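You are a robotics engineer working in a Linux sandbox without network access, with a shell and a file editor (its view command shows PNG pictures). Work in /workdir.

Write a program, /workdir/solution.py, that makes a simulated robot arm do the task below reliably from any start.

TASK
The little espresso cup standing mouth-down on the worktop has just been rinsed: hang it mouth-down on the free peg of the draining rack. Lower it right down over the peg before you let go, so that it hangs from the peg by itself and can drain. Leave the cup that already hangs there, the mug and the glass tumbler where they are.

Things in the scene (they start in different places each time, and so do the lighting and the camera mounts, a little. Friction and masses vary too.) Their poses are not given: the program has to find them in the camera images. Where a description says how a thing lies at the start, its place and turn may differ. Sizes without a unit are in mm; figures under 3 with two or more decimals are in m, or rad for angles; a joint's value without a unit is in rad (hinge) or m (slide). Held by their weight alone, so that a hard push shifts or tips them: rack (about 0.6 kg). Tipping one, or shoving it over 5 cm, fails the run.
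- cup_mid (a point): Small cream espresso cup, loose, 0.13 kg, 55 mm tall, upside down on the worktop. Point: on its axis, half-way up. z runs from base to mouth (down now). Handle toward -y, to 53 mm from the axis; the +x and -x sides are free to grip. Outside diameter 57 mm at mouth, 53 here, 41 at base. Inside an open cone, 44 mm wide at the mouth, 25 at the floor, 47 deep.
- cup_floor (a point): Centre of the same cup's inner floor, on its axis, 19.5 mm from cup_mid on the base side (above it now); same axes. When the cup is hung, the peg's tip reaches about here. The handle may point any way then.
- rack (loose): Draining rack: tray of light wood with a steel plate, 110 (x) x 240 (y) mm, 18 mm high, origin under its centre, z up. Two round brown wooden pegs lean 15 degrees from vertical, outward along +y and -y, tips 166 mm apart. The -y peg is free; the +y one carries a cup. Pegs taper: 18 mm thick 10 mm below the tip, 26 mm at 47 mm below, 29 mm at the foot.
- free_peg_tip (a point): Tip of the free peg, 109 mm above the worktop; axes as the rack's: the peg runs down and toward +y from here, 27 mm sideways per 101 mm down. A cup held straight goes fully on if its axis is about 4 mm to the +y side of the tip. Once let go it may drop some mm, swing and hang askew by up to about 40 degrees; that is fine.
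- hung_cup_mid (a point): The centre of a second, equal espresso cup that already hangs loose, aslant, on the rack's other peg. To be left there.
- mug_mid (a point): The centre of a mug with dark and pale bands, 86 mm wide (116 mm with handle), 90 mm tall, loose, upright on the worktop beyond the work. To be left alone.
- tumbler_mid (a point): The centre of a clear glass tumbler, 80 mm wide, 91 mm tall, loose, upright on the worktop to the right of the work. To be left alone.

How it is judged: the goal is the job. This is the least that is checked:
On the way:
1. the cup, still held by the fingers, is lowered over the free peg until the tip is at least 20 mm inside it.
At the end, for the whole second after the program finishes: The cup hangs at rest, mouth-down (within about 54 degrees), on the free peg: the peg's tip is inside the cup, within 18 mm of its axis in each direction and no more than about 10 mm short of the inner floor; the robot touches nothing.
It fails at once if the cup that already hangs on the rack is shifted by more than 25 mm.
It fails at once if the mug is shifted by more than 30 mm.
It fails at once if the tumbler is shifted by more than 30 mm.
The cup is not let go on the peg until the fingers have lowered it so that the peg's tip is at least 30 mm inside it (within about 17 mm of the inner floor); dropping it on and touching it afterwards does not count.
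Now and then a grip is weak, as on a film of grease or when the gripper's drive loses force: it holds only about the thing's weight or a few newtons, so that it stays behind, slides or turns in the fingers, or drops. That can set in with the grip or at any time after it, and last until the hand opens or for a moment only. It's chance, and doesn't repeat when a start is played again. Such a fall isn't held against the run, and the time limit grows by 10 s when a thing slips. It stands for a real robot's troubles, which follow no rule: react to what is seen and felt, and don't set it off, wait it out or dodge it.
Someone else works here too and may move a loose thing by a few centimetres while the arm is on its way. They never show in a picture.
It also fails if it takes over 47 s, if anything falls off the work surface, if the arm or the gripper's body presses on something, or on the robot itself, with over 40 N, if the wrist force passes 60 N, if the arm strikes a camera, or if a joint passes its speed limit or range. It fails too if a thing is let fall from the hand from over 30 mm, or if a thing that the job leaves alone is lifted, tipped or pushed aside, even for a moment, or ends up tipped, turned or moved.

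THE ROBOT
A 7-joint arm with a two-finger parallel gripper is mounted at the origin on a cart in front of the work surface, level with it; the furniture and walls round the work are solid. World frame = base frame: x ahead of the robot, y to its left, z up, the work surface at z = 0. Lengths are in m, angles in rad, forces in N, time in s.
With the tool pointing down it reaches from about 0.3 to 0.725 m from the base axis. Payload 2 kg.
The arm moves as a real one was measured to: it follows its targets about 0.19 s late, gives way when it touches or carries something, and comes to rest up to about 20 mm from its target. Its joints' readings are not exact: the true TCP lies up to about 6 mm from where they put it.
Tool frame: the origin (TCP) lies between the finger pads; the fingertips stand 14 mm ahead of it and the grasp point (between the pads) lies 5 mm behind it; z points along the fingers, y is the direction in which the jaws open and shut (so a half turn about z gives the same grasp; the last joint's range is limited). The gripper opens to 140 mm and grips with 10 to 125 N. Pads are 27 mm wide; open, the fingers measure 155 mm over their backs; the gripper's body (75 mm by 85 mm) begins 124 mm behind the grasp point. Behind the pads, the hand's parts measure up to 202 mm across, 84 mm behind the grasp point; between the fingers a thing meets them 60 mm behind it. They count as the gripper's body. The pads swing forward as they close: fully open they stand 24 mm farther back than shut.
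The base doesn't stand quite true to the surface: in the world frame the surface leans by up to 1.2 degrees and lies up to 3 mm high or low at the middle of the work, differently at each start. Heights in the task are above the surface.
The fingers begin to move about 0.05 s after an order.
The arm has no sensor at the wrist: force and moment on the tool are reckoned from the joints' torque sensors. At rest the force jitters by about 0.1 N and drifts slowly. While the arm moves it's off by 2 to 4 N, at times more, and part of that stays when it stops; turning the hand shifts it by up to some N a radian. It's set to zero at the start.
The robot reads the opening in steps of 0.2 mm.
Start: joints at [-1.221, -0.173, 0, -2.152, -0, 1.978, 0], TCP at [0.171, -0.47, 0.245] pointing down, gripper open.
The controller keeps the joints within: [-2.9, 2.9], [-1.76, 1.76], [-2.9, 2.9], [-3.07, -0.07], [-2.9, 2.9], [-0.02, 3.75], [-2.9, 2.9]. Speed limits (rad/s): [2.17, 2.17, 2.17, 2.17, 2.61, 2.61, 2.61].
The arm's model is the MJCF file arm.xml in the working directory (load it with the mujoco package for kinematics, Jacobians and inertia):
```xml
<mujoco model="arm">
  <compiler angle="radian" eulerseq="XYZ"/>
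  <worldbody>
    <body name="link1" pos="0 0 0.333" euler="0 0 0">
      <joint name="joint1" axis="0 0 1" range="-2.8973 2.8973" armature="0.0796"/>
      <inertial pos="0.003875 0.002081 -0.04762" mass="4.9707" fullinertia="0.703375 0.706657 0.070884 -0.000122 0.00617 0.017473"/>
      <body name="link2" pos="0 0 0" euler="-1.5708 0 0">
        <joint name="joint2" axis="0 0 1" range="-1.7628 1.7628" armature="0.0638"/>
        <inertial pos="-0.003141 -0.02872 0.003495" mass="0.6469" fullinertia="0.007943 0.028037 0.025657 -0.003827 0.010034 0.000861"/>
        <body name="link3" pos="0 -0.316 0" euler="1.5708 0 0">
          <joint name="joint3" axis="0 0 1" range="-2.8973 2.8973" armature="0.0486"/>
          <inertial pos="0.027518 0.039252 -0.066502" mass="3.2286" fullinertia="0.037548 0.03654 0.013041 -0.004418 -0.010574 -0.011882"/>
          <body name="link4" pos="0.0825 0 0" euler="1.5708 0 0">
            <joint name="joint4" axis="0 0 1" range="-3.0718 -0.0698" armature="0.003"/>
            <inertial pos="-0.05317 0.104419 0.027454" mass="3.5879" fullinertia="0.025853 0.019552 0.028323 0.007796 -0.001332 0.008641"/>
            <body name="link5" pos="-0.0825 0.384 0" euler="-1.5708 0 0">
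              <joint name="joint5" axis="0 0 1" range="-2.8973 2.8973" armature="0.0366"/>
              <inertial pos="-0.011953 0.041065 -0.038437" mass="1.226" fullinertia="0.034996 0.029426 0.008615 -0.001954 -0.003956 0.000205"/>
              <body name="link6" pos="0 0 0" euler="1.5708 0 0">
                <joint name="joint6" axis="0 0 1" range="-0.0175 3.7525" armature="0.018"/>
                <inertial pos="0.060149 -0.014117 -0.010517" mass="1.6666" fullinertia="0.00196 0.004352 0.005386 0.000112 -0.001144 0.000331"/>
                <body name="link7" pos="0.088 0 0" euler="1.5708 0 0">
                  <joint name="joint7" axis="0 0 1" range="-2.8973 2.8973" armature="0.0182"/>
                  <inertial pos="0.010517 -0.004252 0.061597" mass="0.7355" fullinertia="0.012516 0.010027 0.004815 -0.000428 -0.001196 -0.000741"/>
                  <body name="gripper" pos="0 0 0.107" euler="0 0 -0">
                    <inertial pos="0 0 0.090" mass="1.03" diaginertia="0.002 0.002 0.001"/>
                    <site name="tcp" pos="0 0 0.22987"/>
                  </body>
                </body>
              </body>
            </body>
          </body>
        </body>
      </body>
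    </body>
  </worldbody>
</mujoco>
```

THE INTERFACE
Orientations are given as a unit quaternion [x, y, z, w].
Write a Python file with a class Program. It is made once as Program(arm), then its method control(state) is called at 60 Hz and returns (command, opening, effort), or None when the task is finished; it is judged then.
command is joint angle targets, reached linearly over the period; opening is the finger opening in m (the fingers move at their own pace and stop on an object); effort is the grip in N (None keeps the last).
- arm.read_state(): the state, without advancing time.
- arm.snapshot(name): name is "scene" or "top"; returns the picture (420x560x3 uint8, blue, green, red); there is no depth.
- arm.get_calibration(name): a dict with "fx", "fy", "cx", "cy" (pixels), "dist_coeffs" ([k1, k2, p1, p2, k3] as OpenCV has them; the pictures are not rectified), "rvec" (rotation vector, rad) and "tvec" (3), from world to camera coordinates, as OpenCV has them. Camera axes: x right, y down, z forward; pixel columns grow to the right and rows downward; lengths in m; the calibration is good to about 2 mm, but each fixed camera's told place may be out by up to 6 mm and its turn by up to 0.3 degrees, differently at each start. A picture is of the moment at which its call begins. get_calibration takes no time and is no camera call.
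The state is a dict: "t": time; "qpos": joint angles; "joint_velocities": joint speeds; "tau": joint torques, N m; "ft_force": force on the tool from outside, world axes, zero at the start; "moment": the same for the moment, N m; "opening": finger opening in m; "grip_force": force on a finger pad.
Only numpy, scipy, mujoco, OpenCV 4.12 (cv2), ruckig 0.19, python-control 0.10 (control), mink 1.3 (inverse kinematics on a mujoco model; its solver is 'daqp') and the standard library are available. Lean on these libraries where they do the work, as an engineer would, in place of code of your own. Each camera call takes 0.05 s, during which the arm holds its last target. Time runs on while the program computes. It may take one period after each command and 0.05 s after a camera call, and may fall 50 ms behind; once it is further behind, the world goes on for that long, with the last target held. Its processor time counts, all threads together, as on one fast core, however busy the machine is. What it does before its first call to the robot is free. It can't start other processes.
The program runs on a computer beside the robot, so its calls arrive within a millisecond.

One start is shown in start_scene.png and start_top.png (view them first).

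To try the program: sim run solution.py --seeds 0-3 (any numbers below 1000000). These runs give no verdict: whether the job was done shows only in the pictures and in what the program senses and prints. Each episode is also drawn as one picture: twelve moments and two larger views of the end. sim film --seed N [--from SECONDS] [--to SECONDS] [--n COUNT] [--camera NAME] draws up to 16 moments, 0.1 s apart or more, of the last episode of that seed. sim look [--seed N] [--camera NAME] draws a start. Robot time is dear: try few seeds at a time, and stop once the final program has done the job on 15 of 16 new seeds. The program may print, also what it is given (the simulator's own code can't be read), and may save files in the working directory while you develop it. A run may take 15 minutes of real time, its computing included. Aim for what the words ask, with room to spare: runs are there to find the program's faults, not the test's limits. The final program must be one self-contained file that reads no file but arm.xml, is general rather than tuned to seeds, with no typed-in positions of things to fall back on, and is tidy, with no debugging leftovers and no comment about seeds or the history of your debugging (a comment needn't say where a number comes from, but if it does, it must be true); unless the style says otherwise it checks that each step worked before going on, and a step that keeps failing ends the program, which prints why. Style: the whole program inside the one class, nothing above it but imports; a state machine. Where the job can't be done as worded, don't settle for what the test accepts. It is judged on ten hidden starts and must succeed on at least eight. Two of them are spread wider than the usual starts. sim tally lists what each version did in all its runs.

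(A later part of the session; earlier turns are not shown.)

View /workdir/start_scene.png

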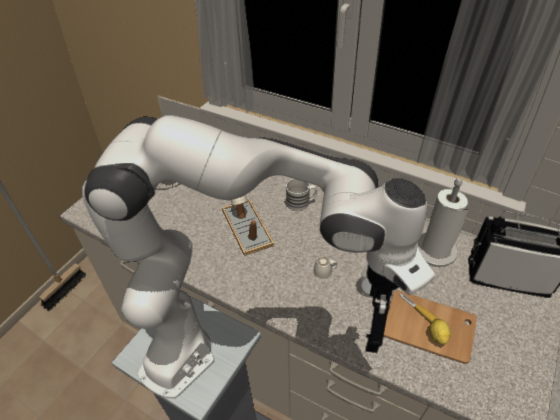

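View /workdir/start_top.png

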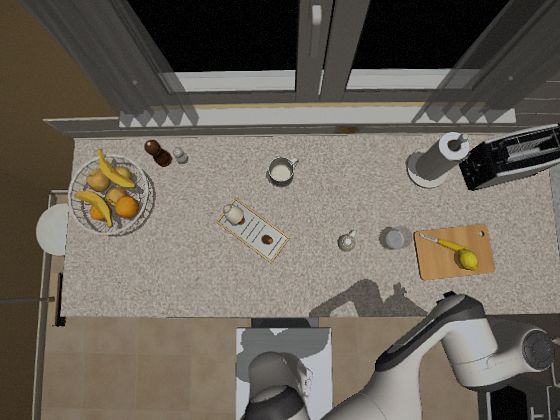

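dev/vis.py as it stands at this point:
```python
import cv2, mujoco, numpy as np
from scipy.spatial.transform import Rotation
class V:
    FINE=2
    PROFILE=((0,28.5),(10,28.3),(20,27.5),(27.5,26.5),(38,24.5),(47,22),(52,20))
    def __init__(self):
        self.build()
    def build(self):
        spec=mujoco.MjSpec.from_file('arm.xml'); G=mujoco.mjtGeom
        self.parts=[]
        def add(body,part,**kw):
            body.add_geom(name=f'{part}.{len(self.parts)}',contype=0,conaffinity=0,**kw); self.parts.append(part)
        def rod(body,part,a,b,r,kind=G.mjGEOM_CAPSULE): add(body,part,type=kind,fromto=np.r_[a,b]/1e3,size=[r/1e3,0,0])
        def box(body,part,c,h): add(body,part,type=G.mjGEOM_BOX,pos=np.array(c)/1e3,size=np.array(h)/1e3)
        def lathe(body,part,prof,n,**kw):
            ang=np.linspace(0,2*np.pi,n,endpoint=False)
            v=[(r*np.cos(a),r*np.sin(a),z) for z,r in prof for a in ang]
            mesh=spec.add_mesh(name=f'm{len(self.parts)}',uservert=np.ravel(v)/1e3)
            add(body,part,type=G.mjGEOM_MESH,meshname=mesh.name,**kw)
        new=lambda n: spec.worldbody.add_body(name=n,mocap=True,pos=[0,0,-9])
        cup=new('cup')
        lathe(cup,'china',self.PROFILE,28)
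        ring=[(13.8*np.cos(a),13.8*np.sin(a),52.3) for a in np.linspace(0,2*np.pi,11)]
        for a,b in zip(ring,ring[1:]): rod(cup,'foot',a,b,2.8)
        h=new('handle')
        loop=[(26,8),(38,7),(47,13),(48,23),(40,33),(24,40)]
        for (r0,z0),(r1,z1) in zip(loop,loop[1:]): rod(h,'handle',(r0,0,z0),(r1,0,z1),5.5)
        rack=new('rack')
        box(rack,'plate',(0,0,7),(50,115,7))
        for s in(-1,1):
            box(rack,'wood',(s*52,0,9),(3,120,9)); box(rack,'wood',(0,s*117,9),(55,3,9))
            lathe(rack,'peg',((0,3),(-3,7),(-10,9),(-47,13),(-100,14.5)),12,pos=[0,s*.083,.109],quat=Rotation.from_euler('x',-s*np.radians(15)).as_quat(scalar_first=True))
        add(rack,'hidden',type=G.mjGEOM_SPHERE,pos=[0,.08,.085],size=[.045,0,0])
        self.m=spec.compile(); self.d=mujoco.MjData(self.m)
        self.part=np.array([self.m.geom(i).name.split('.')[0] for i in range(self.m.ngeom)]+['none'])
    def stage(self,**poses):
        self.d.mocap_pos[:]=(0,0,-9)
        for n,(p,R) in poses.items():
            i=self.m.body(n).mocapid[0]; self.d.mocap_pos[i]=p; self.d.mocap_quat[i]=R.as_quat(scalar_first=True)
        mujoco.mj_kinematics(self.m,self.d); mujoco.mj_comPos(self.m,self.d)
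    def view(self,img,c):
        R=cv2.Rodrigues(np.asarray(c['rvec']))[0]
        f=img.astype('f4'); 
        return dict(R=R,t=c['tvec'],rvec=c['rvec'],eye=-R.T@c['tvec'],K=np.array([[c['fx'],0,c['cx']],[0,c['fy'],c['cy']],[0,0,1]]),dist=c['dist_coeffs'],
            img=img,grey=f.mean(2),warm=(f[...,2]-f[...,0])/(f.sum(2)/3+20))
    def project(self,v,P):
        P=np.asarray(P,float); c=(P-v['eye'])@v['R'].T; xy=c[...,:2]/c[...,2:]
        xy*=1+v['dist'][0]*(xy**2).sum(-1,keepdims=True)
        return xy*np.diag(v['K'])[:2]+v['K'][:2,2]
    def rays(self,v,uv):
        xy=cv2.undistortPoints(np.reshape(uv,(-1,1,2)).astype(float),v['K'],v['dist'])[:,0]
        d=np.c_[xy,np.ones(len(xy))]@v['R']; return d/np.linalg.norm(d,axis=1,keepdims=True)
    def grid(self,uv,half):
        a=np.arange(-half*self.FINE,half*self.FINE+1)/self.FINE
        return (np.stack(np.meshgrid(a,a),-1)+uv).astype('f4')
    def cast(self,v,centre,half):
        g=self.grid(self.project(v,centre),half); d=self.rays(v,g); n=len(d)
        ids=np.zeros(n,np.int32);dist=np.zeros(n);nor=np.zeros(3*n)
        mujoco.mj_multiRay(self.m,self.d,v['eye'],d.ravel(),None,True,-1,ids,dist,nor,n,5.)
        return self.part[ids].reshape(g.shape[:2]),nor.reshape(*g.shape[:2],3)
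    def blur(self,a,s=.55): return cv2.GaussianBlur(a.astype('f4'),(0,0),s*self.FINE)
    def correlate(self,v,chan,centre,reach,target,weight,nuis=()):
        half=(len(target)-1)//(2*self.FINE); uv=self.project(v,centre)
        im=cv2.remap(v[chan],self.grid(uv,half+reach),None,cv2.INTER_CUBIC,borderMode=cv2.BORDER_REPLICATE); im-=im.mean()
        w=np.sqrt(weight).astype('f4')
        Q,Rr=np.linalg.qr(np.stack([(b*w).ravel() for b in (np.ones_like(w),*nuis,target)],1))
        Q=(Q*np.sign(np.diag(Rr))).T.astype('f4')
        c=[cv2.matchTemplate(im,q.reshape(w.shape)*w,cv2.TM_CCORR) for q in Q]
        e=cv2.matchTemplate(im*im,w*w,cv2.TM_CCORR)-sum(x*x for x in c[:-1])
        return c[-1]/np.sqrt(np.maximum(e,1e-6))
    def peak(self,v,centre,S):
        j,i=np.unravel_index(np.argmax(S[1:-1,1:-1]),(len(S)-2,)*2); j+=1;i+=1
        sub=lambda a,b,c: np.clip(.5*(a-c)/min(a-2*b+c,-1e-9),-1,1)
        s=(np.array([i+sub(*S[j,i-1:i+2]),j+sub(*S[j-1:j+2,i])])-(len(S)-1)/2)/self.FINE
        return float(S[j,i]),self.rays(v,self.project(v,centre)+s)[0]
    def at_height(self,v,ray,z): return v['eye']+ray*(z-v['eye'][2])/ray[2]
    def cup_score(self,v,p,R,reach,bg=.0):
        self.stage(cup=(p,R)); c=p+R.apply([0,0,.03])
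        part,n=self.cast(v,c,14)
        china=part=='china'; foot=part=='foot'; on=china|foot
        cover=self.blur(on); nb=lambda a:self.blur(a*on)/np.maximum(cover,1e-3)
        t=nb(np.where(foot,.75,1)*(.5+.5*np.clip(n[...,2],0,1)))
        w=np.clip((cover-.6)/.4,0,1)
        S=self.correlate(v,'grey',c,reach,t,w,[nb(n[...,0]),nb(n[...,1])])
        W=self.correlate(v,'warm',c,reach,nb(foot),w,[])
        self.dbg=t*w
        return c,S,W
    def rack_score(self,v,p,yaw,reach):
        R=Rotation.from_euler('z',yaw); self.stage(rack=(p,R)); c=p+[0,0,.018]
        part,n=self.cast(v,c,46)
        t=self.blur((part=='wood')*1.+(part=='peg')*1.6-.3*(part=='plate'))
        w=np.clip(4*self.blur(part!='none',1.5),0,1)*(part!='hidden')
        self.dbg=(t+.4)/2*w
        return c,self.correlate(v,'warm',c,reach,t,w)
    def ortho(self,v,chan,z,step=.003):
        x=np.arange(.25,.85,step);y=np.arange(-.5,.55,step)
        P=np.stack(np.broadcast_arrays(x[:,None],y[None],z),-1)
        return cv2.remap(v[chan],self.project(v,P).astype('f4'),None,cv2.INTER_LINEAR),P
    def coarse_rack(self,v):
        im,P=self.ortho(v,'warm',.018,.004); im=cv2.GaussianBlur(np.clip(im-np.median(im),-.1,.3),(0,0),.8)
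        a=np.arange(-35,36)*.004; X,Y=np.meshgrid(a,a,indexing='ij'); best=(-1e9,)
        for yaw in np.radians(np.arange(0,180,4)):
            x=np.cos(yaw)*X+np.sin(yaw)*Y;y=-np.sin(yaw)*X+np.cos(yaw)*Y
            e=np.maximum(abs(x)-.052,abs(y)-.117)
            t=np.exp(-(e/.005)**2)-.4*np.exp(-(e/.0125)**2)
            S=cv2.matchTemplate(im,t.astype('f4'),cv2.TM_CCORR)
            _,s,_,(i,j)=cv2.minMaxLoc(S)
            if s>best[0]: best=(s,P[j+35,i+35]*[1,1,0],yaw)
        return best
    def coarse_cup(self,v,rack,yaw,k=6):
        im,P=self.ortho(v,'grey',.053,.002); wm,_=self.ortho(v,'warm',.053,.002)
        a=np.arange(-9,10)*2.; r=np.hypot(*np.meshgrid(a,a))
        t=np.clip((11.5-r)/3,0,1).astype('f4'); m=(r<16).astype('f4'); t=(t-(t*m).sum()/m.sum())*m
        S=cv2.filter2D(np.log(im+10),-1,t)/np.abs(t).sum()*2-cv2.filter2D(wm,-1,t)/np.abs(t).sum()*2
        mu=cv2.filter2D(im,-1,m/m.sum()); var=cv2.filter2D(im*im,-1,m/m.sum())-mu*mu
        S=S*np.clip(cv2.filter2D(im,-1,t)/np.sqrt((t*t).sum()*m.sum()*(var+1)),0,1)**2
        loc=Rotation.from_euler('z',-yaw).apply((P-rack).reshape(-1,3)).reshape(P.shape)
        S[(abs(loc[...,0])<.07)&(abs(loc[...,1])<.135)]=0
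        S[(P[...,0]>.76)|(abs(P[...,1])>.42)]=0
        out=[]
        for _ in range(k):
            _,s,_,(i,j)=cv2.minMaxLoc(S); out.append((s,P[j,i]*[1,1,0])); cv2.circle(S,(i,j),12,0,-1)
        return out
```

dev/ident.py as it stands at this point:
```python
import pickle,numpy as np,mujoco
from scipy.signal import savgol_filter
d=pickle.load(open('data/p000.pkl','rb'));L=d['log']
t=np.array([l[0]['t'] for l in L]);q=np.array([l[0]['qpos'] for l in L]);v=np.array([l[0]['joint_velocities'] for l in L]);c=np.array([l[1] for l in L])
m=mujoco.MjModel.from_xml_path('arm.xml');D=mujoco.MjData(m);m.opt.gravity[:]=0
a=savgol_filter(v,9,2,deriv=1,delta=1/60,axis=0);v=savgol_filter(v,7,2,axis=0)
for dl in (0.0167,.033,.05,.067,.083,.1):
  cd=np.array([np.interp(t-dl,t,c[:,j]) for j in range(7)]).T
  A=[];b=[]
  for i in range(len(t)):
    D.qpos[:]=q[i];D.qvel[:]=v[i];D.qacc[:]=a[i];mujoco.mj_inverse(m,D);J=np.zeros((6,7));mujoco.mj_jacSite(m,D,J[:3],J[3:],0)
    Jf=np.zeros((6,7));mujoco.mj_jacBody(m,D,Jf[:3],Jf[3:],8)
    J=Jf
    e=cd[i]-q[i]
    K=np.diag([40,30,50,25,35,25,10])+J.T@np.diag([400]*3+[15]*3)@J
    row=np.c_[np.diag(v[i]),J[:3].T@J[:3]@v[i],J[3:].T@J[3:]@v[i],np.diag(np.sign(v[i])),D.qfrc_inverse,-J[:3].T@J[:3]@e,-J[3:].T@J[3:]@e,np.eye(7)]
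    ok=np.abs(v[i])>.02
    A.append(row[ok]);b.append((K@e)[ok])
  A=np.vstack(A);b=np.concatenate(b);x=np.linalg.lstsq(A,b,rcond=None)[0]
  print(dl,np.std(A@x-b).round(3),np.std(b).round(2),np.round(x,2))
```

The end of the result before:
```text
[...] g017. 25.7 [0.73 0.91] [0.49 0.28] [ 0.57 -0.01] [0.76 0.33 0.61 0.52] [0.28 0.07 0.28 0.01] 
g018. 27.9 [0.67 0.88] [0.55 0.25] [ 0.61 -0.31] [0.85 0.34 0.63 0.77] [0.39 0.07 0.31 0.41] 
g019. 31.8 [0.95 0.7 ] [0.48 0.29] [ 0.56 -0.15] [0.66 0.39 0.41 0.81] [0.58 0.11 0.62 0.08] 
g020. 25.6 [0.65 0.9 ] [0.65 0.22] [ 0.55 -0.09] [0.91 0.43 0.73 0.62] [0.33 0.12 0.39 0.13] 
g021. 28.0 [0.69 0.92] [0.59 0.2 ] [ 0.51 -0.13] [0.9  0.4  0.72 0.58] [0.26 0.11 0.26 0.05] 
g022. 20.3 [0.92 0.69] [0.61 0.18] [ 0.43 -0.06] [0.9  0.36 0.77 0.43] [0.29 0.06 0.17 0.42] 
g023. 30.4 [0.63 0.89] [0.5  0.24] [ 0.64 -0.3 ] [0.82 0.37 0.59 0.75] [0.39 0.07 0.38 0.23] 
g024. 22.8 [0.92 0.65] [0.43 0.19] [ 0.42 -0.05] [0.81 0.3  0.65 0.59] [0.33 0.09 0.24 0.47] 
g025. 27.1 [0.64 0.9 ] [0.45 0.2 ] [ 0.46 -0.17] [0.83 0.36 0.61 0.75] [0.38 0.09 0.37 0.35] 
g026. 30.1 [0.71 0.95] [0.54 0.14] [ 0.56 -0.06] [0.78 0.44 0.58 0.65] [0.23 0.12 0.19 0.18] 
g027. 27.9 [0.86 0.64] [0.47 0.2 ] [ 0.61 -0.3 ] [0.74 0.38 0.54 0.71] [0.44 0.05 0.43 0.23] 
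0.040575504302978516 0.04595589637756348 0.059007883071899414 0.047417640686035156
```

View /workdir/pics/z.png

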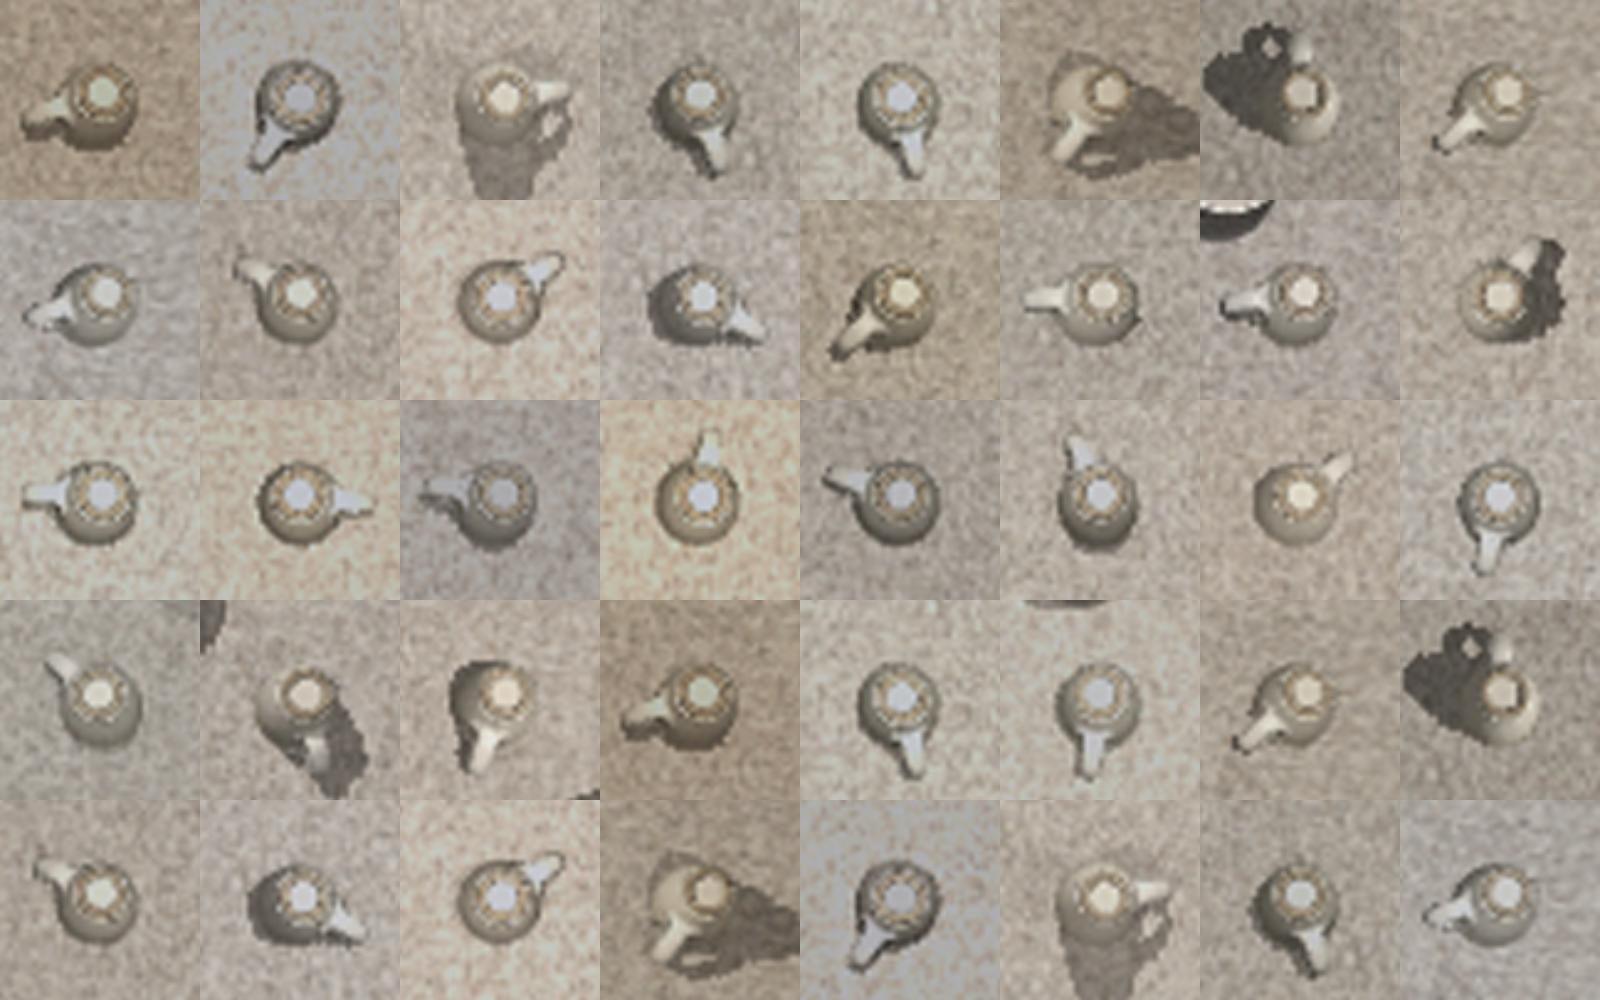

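```bash
cd /workdir; cat > dev/t2.py <<'E'
import sys;sys.path.insert(0,'dev')
from vis import *
import glob,pickle,time
V_=V();I=Rotation.identity();tiles=[]
for f in sorted(glob.glob('data/L*')):
    d=pickle.load(open(f,'rb'));v=V_.view(d['img']['top'][0],d['cal']['top']);sc=V_.view(d['img']['scene'][0],d['cal']['scene'])
    s,p,yaw=V_.coarse_rack(v);c=V_.coarse_cup(v,p,yaw)[0][1]
    cc,S,W=V_.cup_score(v,c,I,2);a,ray=V_.peak(v,cc,S+.3*W);pp=V_.at_height(v,ray,.03)*[1,1,0]
    cc,S,W=V_.cup_score(sc,pp,I,5);a,ray=V_.peak(sc,cc,S+.3*W);pp=V_.at_height(sc,ray,.03)*[1,1,0]
    V_.stage(cup=(pp,I));part,n=V_.cast(sc,pp+[0,0,.03],18)
    g=V_.grid(V_.project(sc,pp+[0,0,.03]),18);im=cv2.resize(cv2.remap(sc['img'],g,None,cv2.INTER_CUBIC),None,fx=4,fy=4,interpolation=cv2.INTER_CUBIC)
    im=np.clip((im.astype('f4')-im.mean())*2+128,0,255).astype('u1');o=im.copy()
    for m in(part!='none',part=='foot'):
        m=cv2.resize(m.astype('f4'),None,fx=4,fy=4)>.5
        cv2.drawContours(o,cv2.findContours(m.astype('u1'),cv2.RETR_LIST,cv2.CHAIN_APPROX_NONE)[0],-1,(0,0,255),1)
    tiles.append(np.vstack([im,o]))
cv2.imwrite('pics/z.png',np.vstack([np.hstack(tiles[6*r:6*r+6]) for r in range(2)]))
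E
OMP_NUM_THREADS=1 python dev/t2.py
```

View /workdir/pics/z.png

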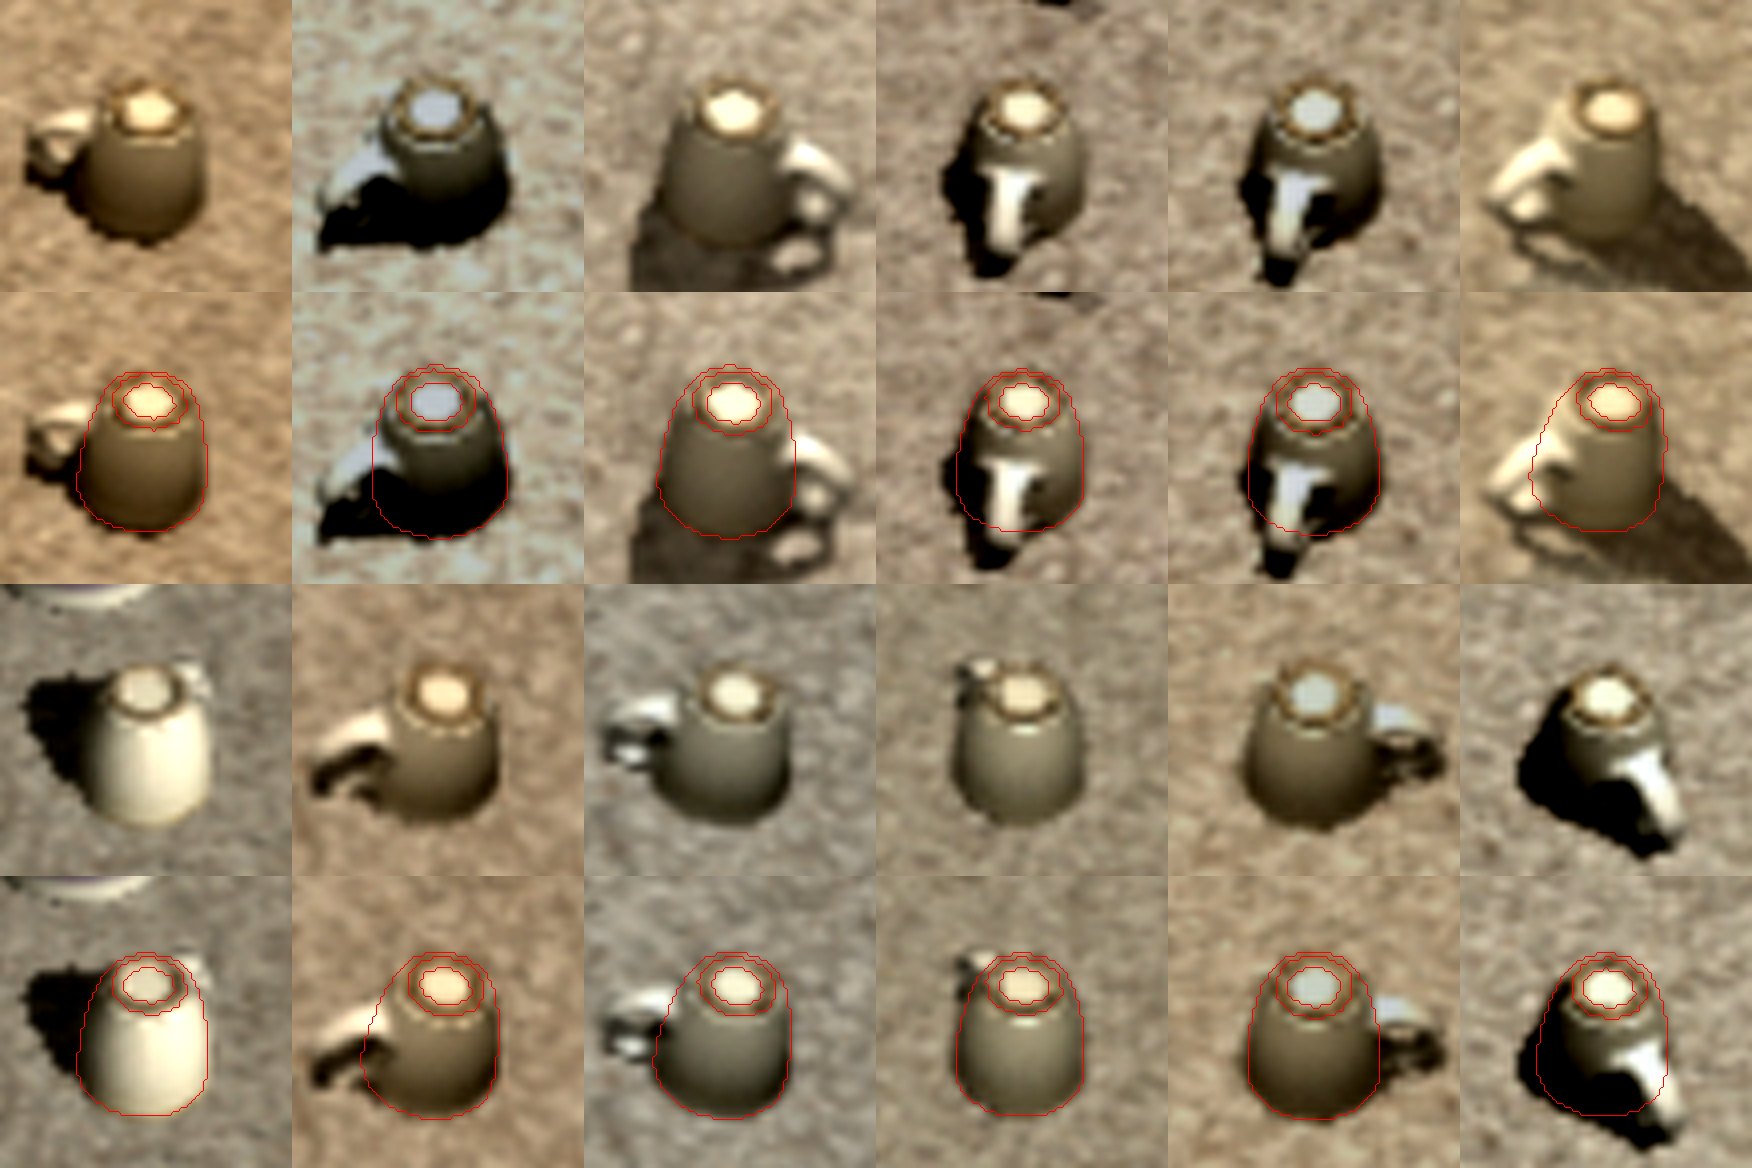

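```bash
cd /workdir; cat >> dev/vis.py <<'E'
    def handle_polar(self,v,p):
        a=np.radians(np.arange(0,360,5))[:,None,None]
        r=np.array([.025,.029,.033,.037,.041])[None,:,None]; h=np.array([.044,.043,.041,.039,.036])[None,:,None]
        s=np.array([-.011,-.003,0,.003,.011])[None,None,:]
        P=p+np.stack(np.broadcast_arrays(r*np.cos(a)-s*np.sin(a),r*np.sin(a)+s*np.cos(a),h),-1)
        g=cv2.remap(v['grey'],self.project(v,P).reshape(72,-1,2).astype('f4'),None,cv2.INTER_LINEAR).reshape(P.shape[:3])
        g=np.log(g); bar=g[...,1:4].mean((1,2)); fl=g[...,[0,4]].mean(1).max(1)
        return bar-.5*fl
E
python - <<'E'
s=open('dev/vis.py').read()
s=s.replace("self.stage(cup=(p,R)); c=p+R.apply([0,0,.03])\n        part,n=self.cast(v,c,14)\n        china=part=='china';","self.stage(cup=(p,R),**(dict(handle=(p,R)) if bg else {})); c=p+R.apply([0,0,.03])\n        part,n=self.cast(v,c,19 if bg else 14)\n        china=(part=='china')|(part=='handle');")
open('dev/vis.py','w').write(s)
E
cat > dev/t3.py <<'E'
import sys;sys.path.insert(0,'dev')
from vis import *
import glob,pickle,time
V_=V();I=Rotation.identity();tiles=[];out=[]
for f in sorted(glob.glob('data/L*'))+sorted(glob.glob('data/g*')):
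    d=pickle.load(open(f,'rb'));v=V_.view(d['img']['top'][0],d['cal']['top']);sc=V_.view(d['img']['scene'][0],d['cal']['scene'])
    s,p,yaw=V_.coarse_rack(v);c=V_.coarse_cup(v,p,yaw)[0][1]
    cc,S,W=V_.cup_score(v,c,I,2);a,ray=V_.peak(v,cc,S+.3*W);pp=V_.at_height(v,ray,.03)*[1,1,0]
    h=V_.handle_polar(v,pp);k=h.argmax();y=np.radians(5*k);far=np.abs((np.arange(72)-k+36)%72-36)>5
    ys=np.radians(np.arange(0,360,10));sc_=[V_.cup_score(v,pp,Rotation.from_euler('z',u),1,1)[1].max() for u in ys]
    ex='';out.append((f,'top',pp,y))
    if 'L' in f:
        cc,S,W=V_.cup_score(sc,pp,Rotation.from_euler('z',y),12,1);a,ray=V_.peak(sc,cc,S+.3*W);p2=V_.at_height(sc,ray,.03)*[1,1,0];out.append((f,'scene',p2,y))
        s2=[V_.cup_score(sc,p2,Rotation.from_euler('z',u),1,1)[1].max() for u in ys]
        ex=(round(a,2),np.round(1e3*(p2-pp)[:2]),10*np.argmax(s2),np.round([max(s2),np.median(s2)],2))
    print(f[5:10],5*k,np.round([h.max()-np.median(h),h.max()-h[far].max()],2),10*np.argmax(sc_),np.round([max(sc_),np.median(sc_)],2),ex)
pickle.dump(out,open('dev/cups.pkl','wb'))
E
OMP_NUM_THREADS=1 python dev/t3.py
```

```text
L5247 100 [0.24 0.14] 100 [0.67 0.51] (0.93, array([7., 2.]), np.int64(10), array([0.83, 0.68], dtype=float32))
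L5257 145 [0.33 0.21] 150 [0.69 0.58] (0.76, array([-3., -8.]), np.int64(150), array([0.69, 0.58], dtype=float32))
L5315 285 [0.35 0.19] 10 [0.62 0.54] (0.91, array([-2., -6.]), np.int64(280), array([0.74, 0.6 ], dtype=float32))
L5327 200 [0.34 0.24] 200 [0.71 0.54] (1.01, array([-4.,  6.]), np.int64(200), array([0.8 , 0.59], dtype=float32))
L5336 195 [0.26 0.15] 190 [0.75 0.63] (0.94, array([ 7., 10.]), np.int64(190), array([0.75, 0.53], dtype=float32))
L5355 140 [0.36 0.22] 150 [0.7  0.46] (0.79, array([4., 5.]), np.int64(150), array([0.61, 0.32], dtype=float32))
L5395 355 [0.24 0.12] 210 [0.47 0.39] (1.04, array([8., 3.]), np.int64(20), array([0.82, 0.53], dtype=float32))
L5415 130 [0.35 0.3 ] 130 [0.77 0.6 ] (1.01, array([ 1., -9.]), np.int64(130), array([0.78, 0.63], dtype=float32))
L5415 105 [0.32 0.24] 100 [0.74 0.51] (1.0, array([-2.,  3.]), np.int64(10), array([0.84, 0.74], dtype=float32))
L5485 55 [0.23 0.13] 260 [0.76 0.71] (1.04, array([-13.,  -7.]), np.int64(20), array([0.86, 0.74], dtype=float32))
L5599 305 [0.23 0.18] 310 [0.76 0.7 ] (0.76, array([-8., -0.]), np.int64(20), array([0.83, 0.68], dtype=float32))
L5671 245 [0.31 0.16] 240 [0.73 0.66] (0.82, array([5., 1.]), np.int64(240), array([0.68, 0.42], dtype=float32))
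g000. 125 [0.41 0.33] 130 [0.71 0.54] 
g001. 90 [0.28 0.2 ] 90 [0.74 0.61] 
g002. 90 [0.24 0.15] 90 [0.7  0.53] 
g003. 330 [0.21 0.12] 320 [0.73 0.67] 
g004. 80 [0.18 0.07] 80 [0.67 0.51] 
g005. 265 [0.2  0.11] 260 [0.72 0.61] 
g006. 75 [0.14 0.06] 80 [0.67 0.55] 
g007. 345 [0.19 0.1 ] 350 [0.77 0.73] 
g008. 70 [0.26 0.13] 50 [0.73 0.68] 
g009. 20 [0.28 0.14] 340 [0.75 0.69] 
g010. 310 [0.27 0.18] 280 [0.75 0.72] 
g011. 170 [0.3  0.21] 170 [0.76 0.62] 
g012. 45 [0.26 0.18] 350 [0.76 0.71] 
g013. 195 [0.27 0.19] 200 [0.64 0.42] 
g014. 160 [0.32 0.22] 160 [0.72 0.51] 
g015. 100 [0.24 0.14] 100 [0.67 0.52] 
g016. 195 [0.26 0.15] 190 [0.75 0.63] 
g017. 175 [0.24 0.16] 170 [0.75 0.56] 
g018. 130 [0.34 0.29] 130 [0.77 0.6 ] 
g019. 355 [0.25 0.12] 210 [0.48 0.4 ] 
g020. 55 [0.23 0.13] 260 [0.76 0.71] 
g021. 245 [0.32 0.16] 240 [0.73 0.67] 
g022. 305 [0.23 0.18] 310 [0.75 0.71] 
g023. 140 [0.37 0.22] 150 [0.7  0.46] 
g024. 145 [0.33 0.21] 140 [0.7  0.58] 
g025. 285 [0.35 0.19] 10 [0.63 0.54] 
g026. 200 [0.33 0.25] 200 [0.71 0.53] 
g027. 105 [0.32 0.24] 100 [0.74 0.51]
```

```bash
cd /workdir; cat >> dev/vis.py <<'E'
    def circles(self,v,z,r):
        im,P=self.ortho(v,'grey',z); im=cv2.GaussianBlur(np.log(im+10),(0,0),.7)
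        g=cv2.Sobel(im,-1,1,0)+1j*cv2.Sobel(im,-1,0,1); g=g*g/(abs(g)**2+.25**2)
        a=np.arange(-18,19)*.003; k=a[None]+1j*a[:,None]; ring=np.exp(-((abs(k)-r)/.003)**2); k=ring*np.exp(2j*np.angle(k))/ring.sum()
        return cv2.filter2D(g.real.astype('f4'),-1,k.real)+cv2.filter2D(g.imag.astype('f4'),-1,k.imag)
E
cat > dev/t4.py <<'E'
import sys;sys.path.insert(0,'dev')
from vis import *
import glob,pickle,time
V_=V();I=Rotation.identity();tiles=[];out=[]
for f in sorted(glob.glob('data/L*'))+sorted(glob.glob('data/g*')):
    d=pickle.load(open(f,'rb'));v=V_.view(d['img']['top'][0],d['cal']['top'])
    _,P=V_.ortho(v,'grey',0.);im=cv2.resize(v['img'],None,fx=3,fy=3,interpolation=cv2.INTER_CUBIC);o=[];T=[]
    ok=(abs(P[...,1])<.45)&(P[...,0]<.8)&(P[...,0]>.3)
    for S,z,r in((V_.circles(v,.09,.041),.09,.043),((V_.circles(v,.091,.039)+V_.circles(v,.008,.033))/2,.091,.04)):
        S=S*ok;j,i=np.unravel_index(S.argmax(),S.shape);p=P[j,i];ok&=np.linalg.norm(P-p,axis=-1)>.075
        o+=[S[j,i],(S*ok).max(),*p[:2]]
        a=np.linspace(0,6.28,20);c=p+np.c_[r*np.cos(a),r*np.sin(a),z+0*a]
        for u in V_.project(v,c): cv2.circle(im,tuple((u*3+1).astype(int)),1,(0,0,255),-1)
        if z==.09:
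            a=np.radians(np.arange(0,360,5))[:,None,None];rr=np.array([.05,.055,.06,.065])[None,:,None];s=np.array([-.013,-.003,0,.003,.013])[None,None,:]
            Q=p+np.stack(np.broadcast_arrays(rr*np.cos(a)-s*np.sin(a),rr*np.sin(a)+s*np.cos(a),.072),-1)
            g=np.log(cv2.remap(v['grey'],V_.project(v,Q).reshape(72,-1,2).astype('f4'),None,cv2.INTER_LINEAR).reshape(Q.shape[:3]))
            k=(g[...,1:4].mean((1,2))-.5*g[...,[0,4]].mean(1).max(1)).argmax()
            cv2.circle(im,tuple((V_.project(v,Q[k,-1,2])*3+1).astype(int)),3,(255,0,0),-1)
        T.append(cv2.getRectSubPix(im,(160,150),tuple(V_.project(v,p+[0,0,.05])*3)))
    tiles.append(np.hstack(T));print(f[5:10],np.round(o,2))
cv2.imwrite('pics/z.png',np.vstack([np.hstack(tiles[5*r:5*r+5]) for r in range(8)]))
E
OMP_NUM_THREADS=1 python dev/t4.py
```

View /workdir/pics/z.png

```text
L5247 [ 0.8   0.57  0.69  0.05  0.52  0.4   0.43 -0.36]
L5257 [ 0.84  0.64  0.7  -0.06  0.55  0.44  0.47 -0.37]
L5315 [ 0.7   0.54  0.72  0.01  0.36  0.35  0.6  -0.  ]
L5327 [ 0.8   0.54  0.7   0.03  0.43  0.41  0.43 -0.4 ]
L5336 [ 0.8   0.6   0.7  -0.02  0.53  0.42  0.49 -0.36]
L5355 [ 0.66  0.47  0.67 -0.02  0.4   0.37  0.75  0.43]
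L5395 [ 0.67  0.57  0.67 -0.06  0.45  0.32  0.75  0.43]
L5415 [ 0.77  0.65  0.73  0.04  0.59  0.44  0.44 -0.38]
L5415 [ 0.74  0.57  0.73 -0.01  0.62  0.39  0.43 -0.34]
L5485 [ 0.77  0.59  0.7   0.03  0.53  0.4   0.48 -0.37]
L5599 [ 0.76  0.7   0.7  -0.06  0.58  0.43  0.48 -0.38]
L5671 [ 0.81  0.6   0.73 -0.02  0.49  0.38  0.49 -0.37]
g000. [ 0.79  0.53  0.67  0.01  0.44  0.41  0.46 -0.37]
g001. [ 0.72  0.65  0.73 -0.02  0.54  0.37  0.48 -0.38]
g002. [ 0.74  0.58  0.72 -0.16  0.62  0.46  0.44 -0.35]
g003. [ 0.75  0.59  0.72 -0.    0.58  0.38  0.45 -0.35]
g004. [ 0.85  0.58  0.71 -0.05  0.6   0.4   0.46 -0.36]
g005. [ 0.79  0.59  0.73 -0.01  0.5   0.48  0.46 -0.39]
g006. [ 0.78  0.53  0.7  -0.08  0.46  0.35  0.43 -0.37]
g007. [ 0.82  0.69  0.67  0.    0.63  0.44  0.44 -0.36]
g008. [ 0.82  0.55  0.72  0.    0.51  0.47  0.45 -0.38]
g009. [ 0.81  0.53  0.72 -0.02  0.53  0.44  0.45 -0.37]
g010. [ 0.7   0.56  0.72 -0.03  0.48  0.41  0.45 -0.35]
g011. [ 0.79  0.57  0.68 -0.05  0.46  0.45  0.75  0.44]
g012. [ 0.82  0.5   0.73 -0.03  0.38  0.38  0.57  0.28]
g013. [ 0.78  0.56  0.71 -0.05  0.54  0.39  0.43 -0.35]
g014. [ 0.7   0.57  0.71 -0.03  0.48  0.45  0.42 -0.35]
g015. [ 0.8   0.58  0.69  0.05  0.53  0.4   0.43 -0.36]
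g016. [ 0.8   0.6   0.7  -0.02  0.53  0.43  0.49 -0.36]
g017. [ 0.78  0.56  0.69 -0.    0.46  0.37  0.44 -0.39]
g018. [ 0.77  0.65  0.73  0.04  0.59  0.43  0.44 -0.38]
g019. [ 0.67  0.57  0.67 -0.06  0.44  0.38  0.75  0.43]
g020. [ 0.77  0.59  0.7   0.03  0.53  0.39  0.48 -0.37]
g021. [ 0.81  0.6   0.73 -0.02  0.5   0.37  0.49 -0.37]
g022. [ 0.76  0.71  0.7  -0.06  0.58  0.44  0.48 -0.38]
g023. [ 0.66  0.47  0.67 -0.02  0.4   0.36  0.75  0.43]
g024. [ 0.84  0.64  0.7  -0.06  0.56  0.43  0.47 -0.37]
g025. [ 0.7   0.54  0.72  0.01  0.36  0.35  0.44 -0.37]
g026. [ 0.8   0.55  0.7   0.03  0.42  0.41  0.43 -0.4 ]
g027. [ 0.73  0.58  0.73 -0.01  0.63  0.4   0.43 -0.34]
```

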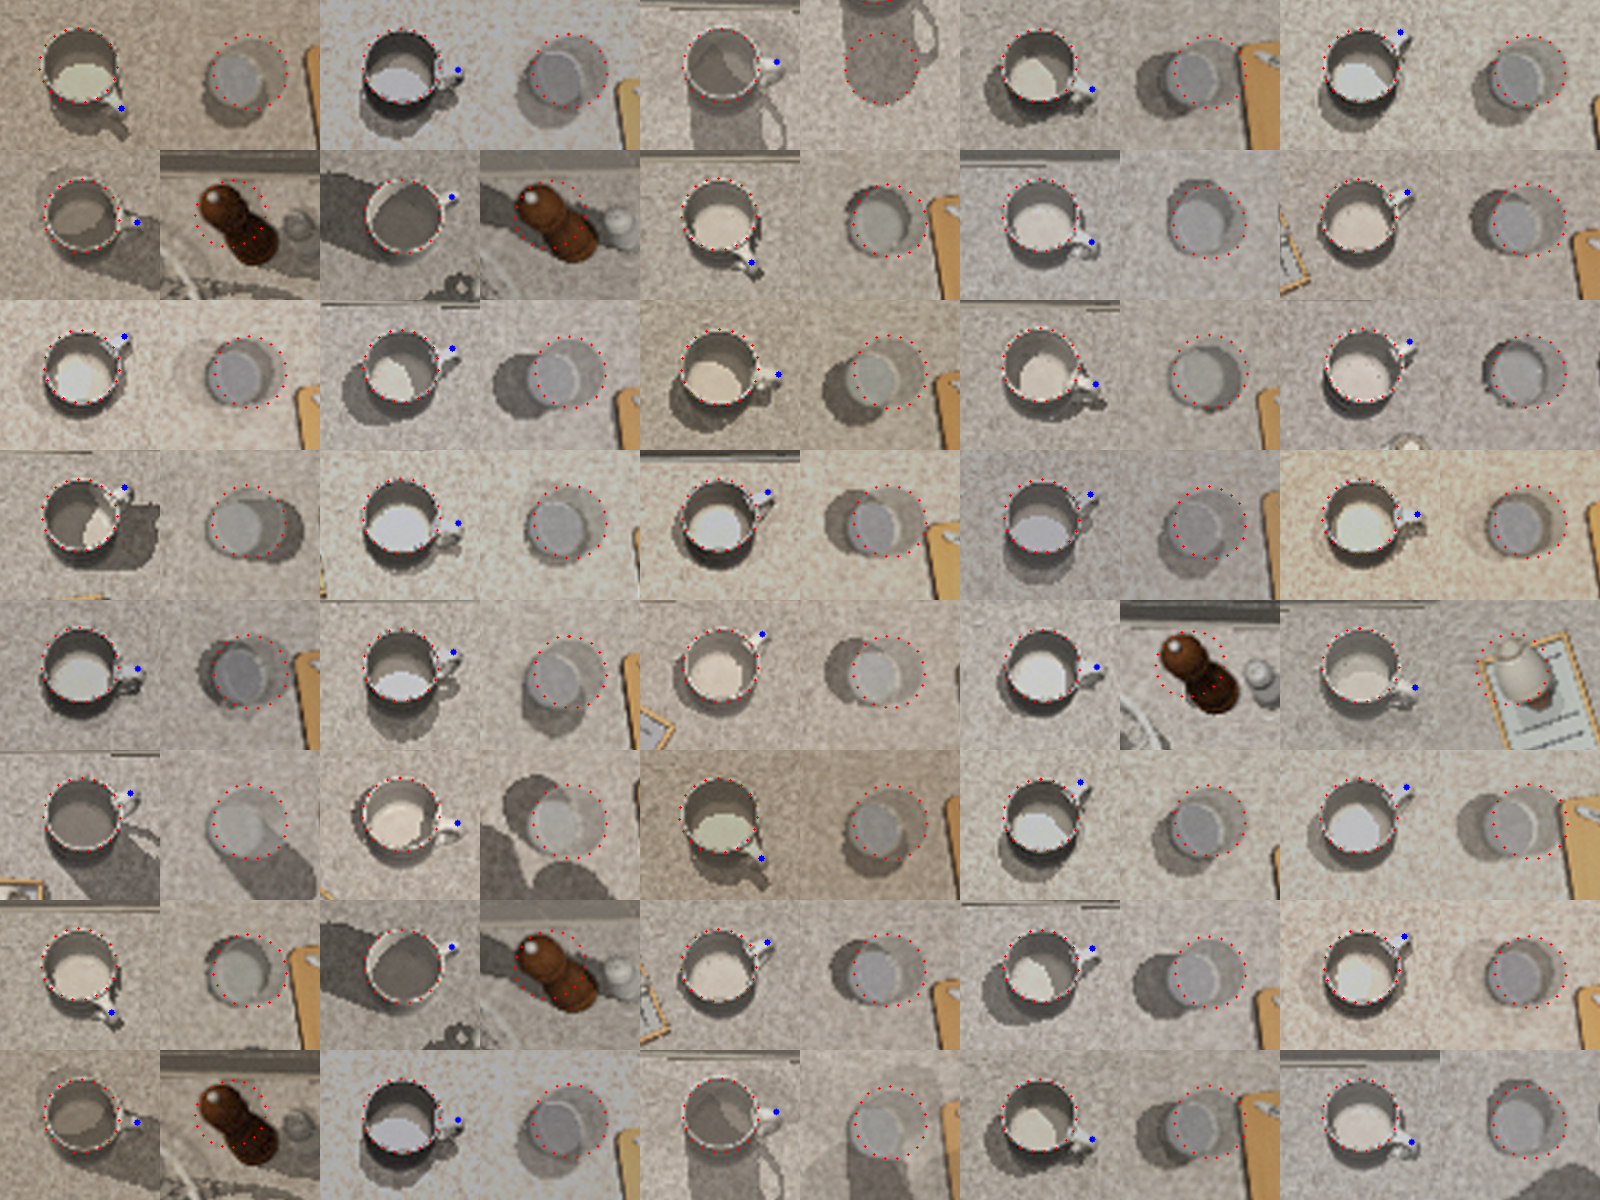

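```bash
cd /workdir; cat > dev/servo.py <<'E'
import pickle,numpy as np,mujoco,collections,matplotlib.pyplot as plt
from scipy.spatial.transform import Rotation as Rot
KQ=np.array([40,30,50,25,35,25,10.]);DQ=np.array([5.4,6.3,6.2,5.4,3.3,2.4,1.15]);F=np.array([.95,1,.93,.95,.74,.68,.51])
KX=np.diag([400]*3+[15]*3);DX=np.diag([33]*3+[1.6]*3)
class Plant:
    def __init__(s,q,fs=1,load=-2.4):
        s.m=mujoco.MjModel.from_xml_path('arm.xml');s.m.opt.gravity[:]=0;s.m.opt.timestep=1/960;s.m.dof_frictionloss[:]=F*fs;s.m.dof_solimp[:,:2]=.9999;s.m.dof_solref[:,0]=.003;s.m.dof_damping[:]=DQ
        s.m.opt.integrator=3;s.d=mujoco.MjData(s.m);s.d.qpos[:]=q;s.buf=collections.deque([q.copy()]*76);s.last=q.copy();s.load=load;mujoco.mj_forward(s.m,s.d)
    def step(s,c):
        J=np.zeros((6,7))
        for i in range(16):
            s.buf.append(s.last+(c-s.last)*(i+1)/16);qd=s.buf.popleft();mujoco.mj_jacBody(s.m,s.d,J[:3],J[3:],8)
            e=qd-s.d.qpos;s.d.qfrc_applied[:]=KQ*e+J.T@(KX@J@e-DX@J@s.d.qvel)+J[2]*s.load;mujoco.mj_step(s.m,s.d)
        s.last=c.copy();return s.d.qpos.copy(),s.d.qvel.copy()
m=mujoco.MjModel.from_xml_path('arm.xml');m.opt.gravity[:]=0;D=mujoco.MjData(m)
def fk(q):
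    D.qpos[:]=q;mujoco.mj_kinematics(m,D);return D.site_xpos[0].copy()
L=pickle.load(open('data/p000.pkl','rb'))['log'];t=np.array([l[0]['t'] for l in L]);T=np.arange(t[0],t[-1],1/60)
C=np.array([np.interp(T,t,[l[1][j] for l in L]) for j in range(7)]).T;Q=np.array([np.interp(T,t,[l[0]['qpos'][j] for l in L]) for j in range(7)]).T
f,a=plt.subplots(5,1,figsize=(16,14))
P=Plant(C[0]);o=[P.step(c)[0] for c in C];a[0].plot(T[1:],[1e3*(fk(x)-fk(y)) for x,y in zip(o,Q[1:])])
from scipy.ndimage import gaussian_filter1d
C=gaussian_filter1d(C,2,axis=0,mode='nearest')
def run(fs,load,kp,ki,kf,T0,v0):
    P=Plant(C[0],fs,load);q=C[0];v=0*q;H=collections.deque([C[0]]*8,8);I=np.zeros(7);E=[];J=np.zeros((6,7))
    for c in C:
        H.append(c);vr=(H[-1]-H[-2])*60;ar=(H[-1]-2*H[-2]+H[-3])*3600;e=H[-7]-q
        D.qpos[:]=c;D.qvel[:]=vr;D.qacc[:]=ar;mujoco.mj_inverse(m,D);mujoco.mj_jacBody(m,D,J[:3],J[3:],8)
        K=np.diag(KQ)+J.T@KX@J
        ep=e-.06*(v-(H[-7]-H[-8])*60)
        I=np.clip(I+ki*K@np.clip(e,-.01,.01)/60,-3,3)
        tau=D.qfrc_inverse+DQ*vr+J.T@DX@J@vr+kf*F*np.tanh((vr+ep/T0)/v0)+I
        q,v=P.step(c+np.linalg.solve(K,tau)+kp*ep);E.append(1e3*(fk(q)-fk(H[-6])))
    return np.array(E)
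for par in[(0,3,.8,1e9,.005),(.5,4,.8,1e9,.005),(1,5,.8,1e9,.005),(.5,4,.7,.5,.01),(1,6,.7,.5,.01),(1,6,.7,1.,.006),(1.5,8,.8,2,.006)]:
    r=[run(fs,ld,*par) for fs,ld in((1,-2.4),(.7,-1),(1.3,-4))];print(par,[(np.sqrt((x**2).sum(1).mean()).round(2),np.abs(x).max().round(1)) for x in r])
    if par==(1,6,.7,1.,.006):
        for k in range(3):a[k+1].plot(T,r[k])
    if par==(1,5,.8,1e9,.005):a[4].plot(T,r[0])
for x in a:x.grid()
plt.tight_layout();plt.savefig('pics/p.png')
E
python dev/servo.py
```

View /workdir/pics/p.png

```text
(0, 3, 0.8, 1000000000.0, 0.005) [(np.float64(1.7), np.float64(5.7)), (np.float64(1.64), np.float64(4.1)), (np.float64(3.2), np.float64(6.8))]
(0.5, 4, 0.8, 1000000000.0, 0.005) [(np.float64(1.27), np.float64(3.8)), (np.float64(1.11), np.float64(3.1)), (np.float64(1.86), np.float64(5.5))]
(1, 5, 0.8, 1000000000.0, 0.005) [(np.float64(1.02), np.float64(4.4)), (np.float64(0.76), np.float64(2.4)), (np.float64(1.46), np.float64(5.7))]
(0.5, 4, 0.7, 0.5, 0.01) [(np.float64(1.32), np.float64(4.0)), (np.float64(0.94), np.float64(2.9)), (np.float64(1.88), np.float64(5.2))]
(1, 6, 0.7, 0.5, 0.01) [(np.float64(1.06), np.float64(4.0)), (np.float64(0.73), np.float64(2.8)), (np.float64(1.51), np.float64(5.2))]
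(1, 6, 0.7, 1.0, 0.006) [(np.float64(1.07), np.float64(4.1)), (np.float64(0.74), np.float64(2.8)), (np.float64(1.53), np.float64(5.5))]
(1.5, 8, 0.8, 2, 0.006) [(np.float64(1.17), np.float64(5.0)), (np.float64(0.69), np.float64(2.0)), (np.float64(1.38), np.float64(3.8))]
```

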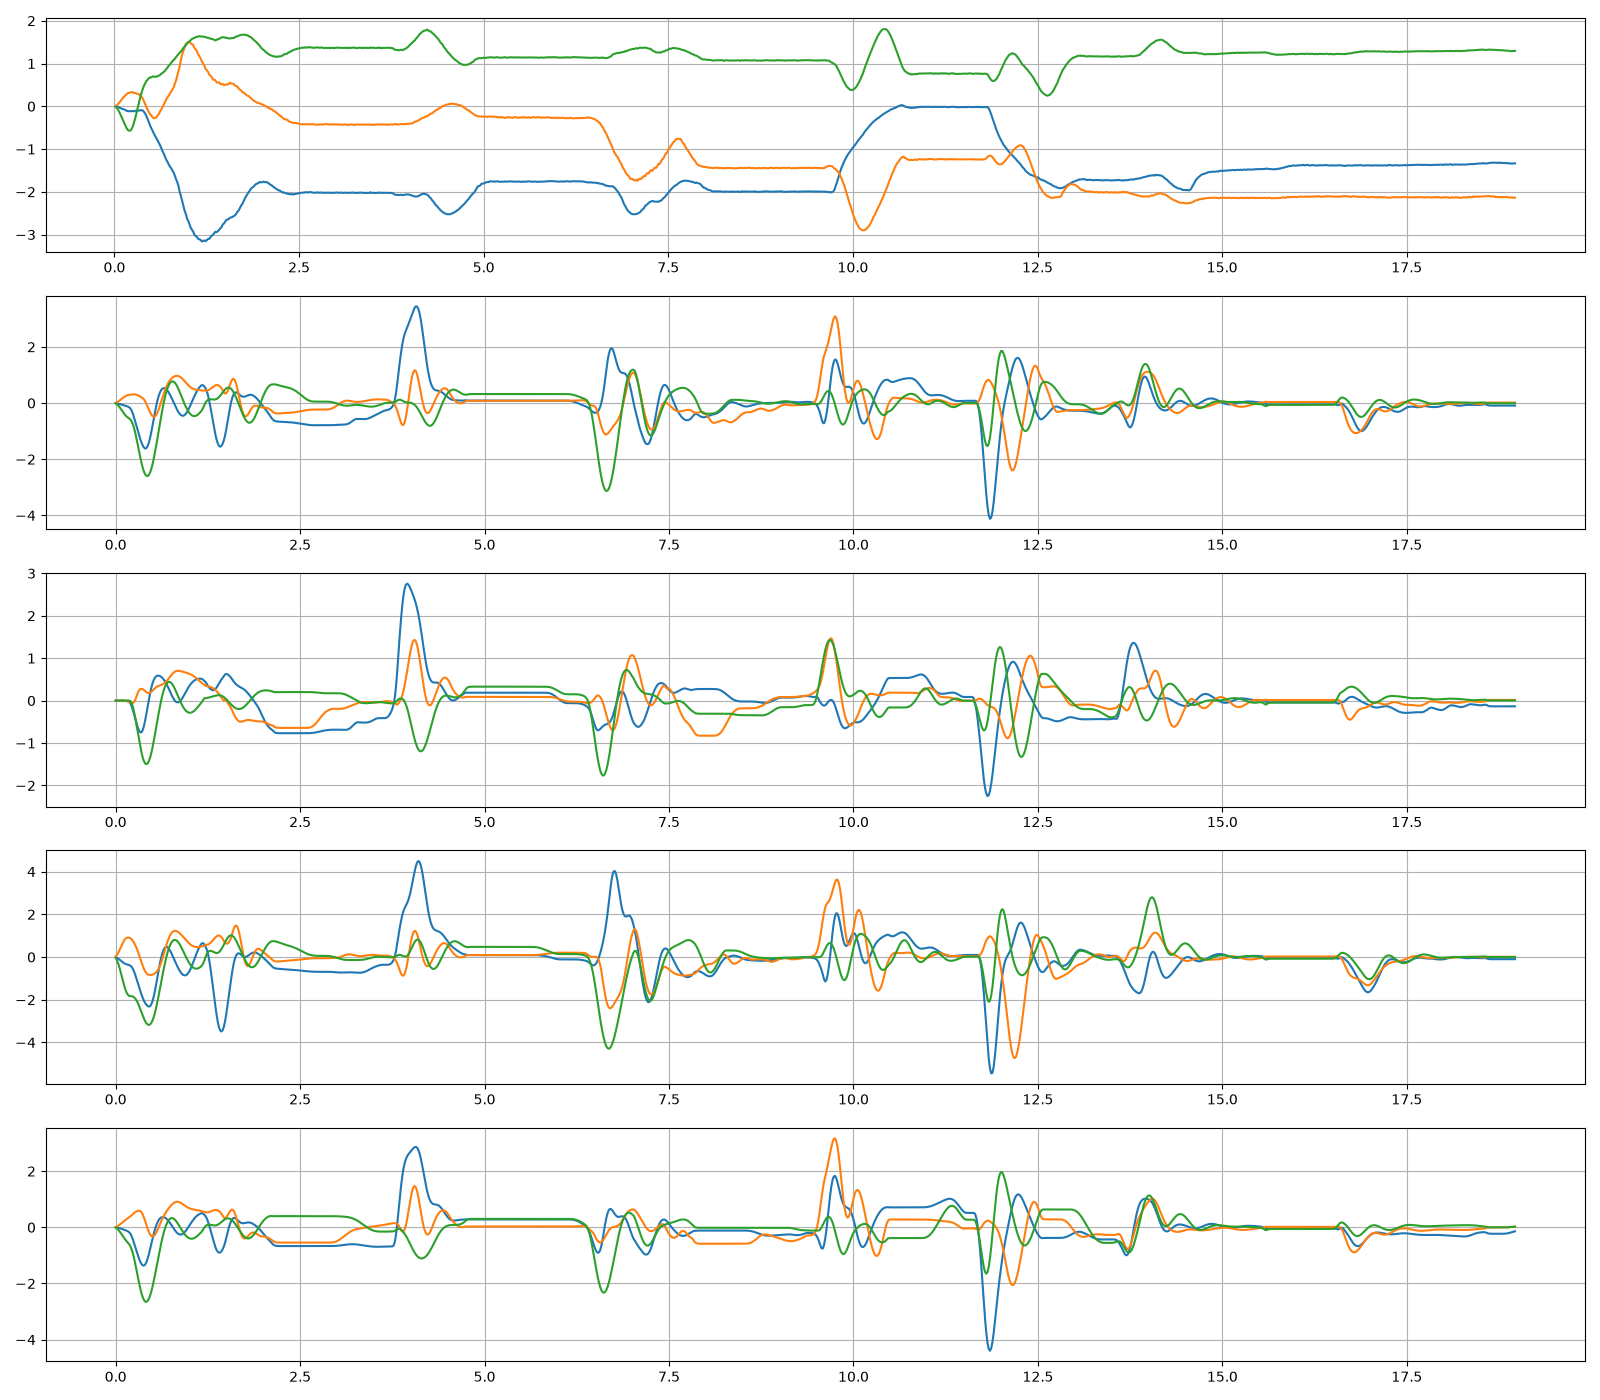

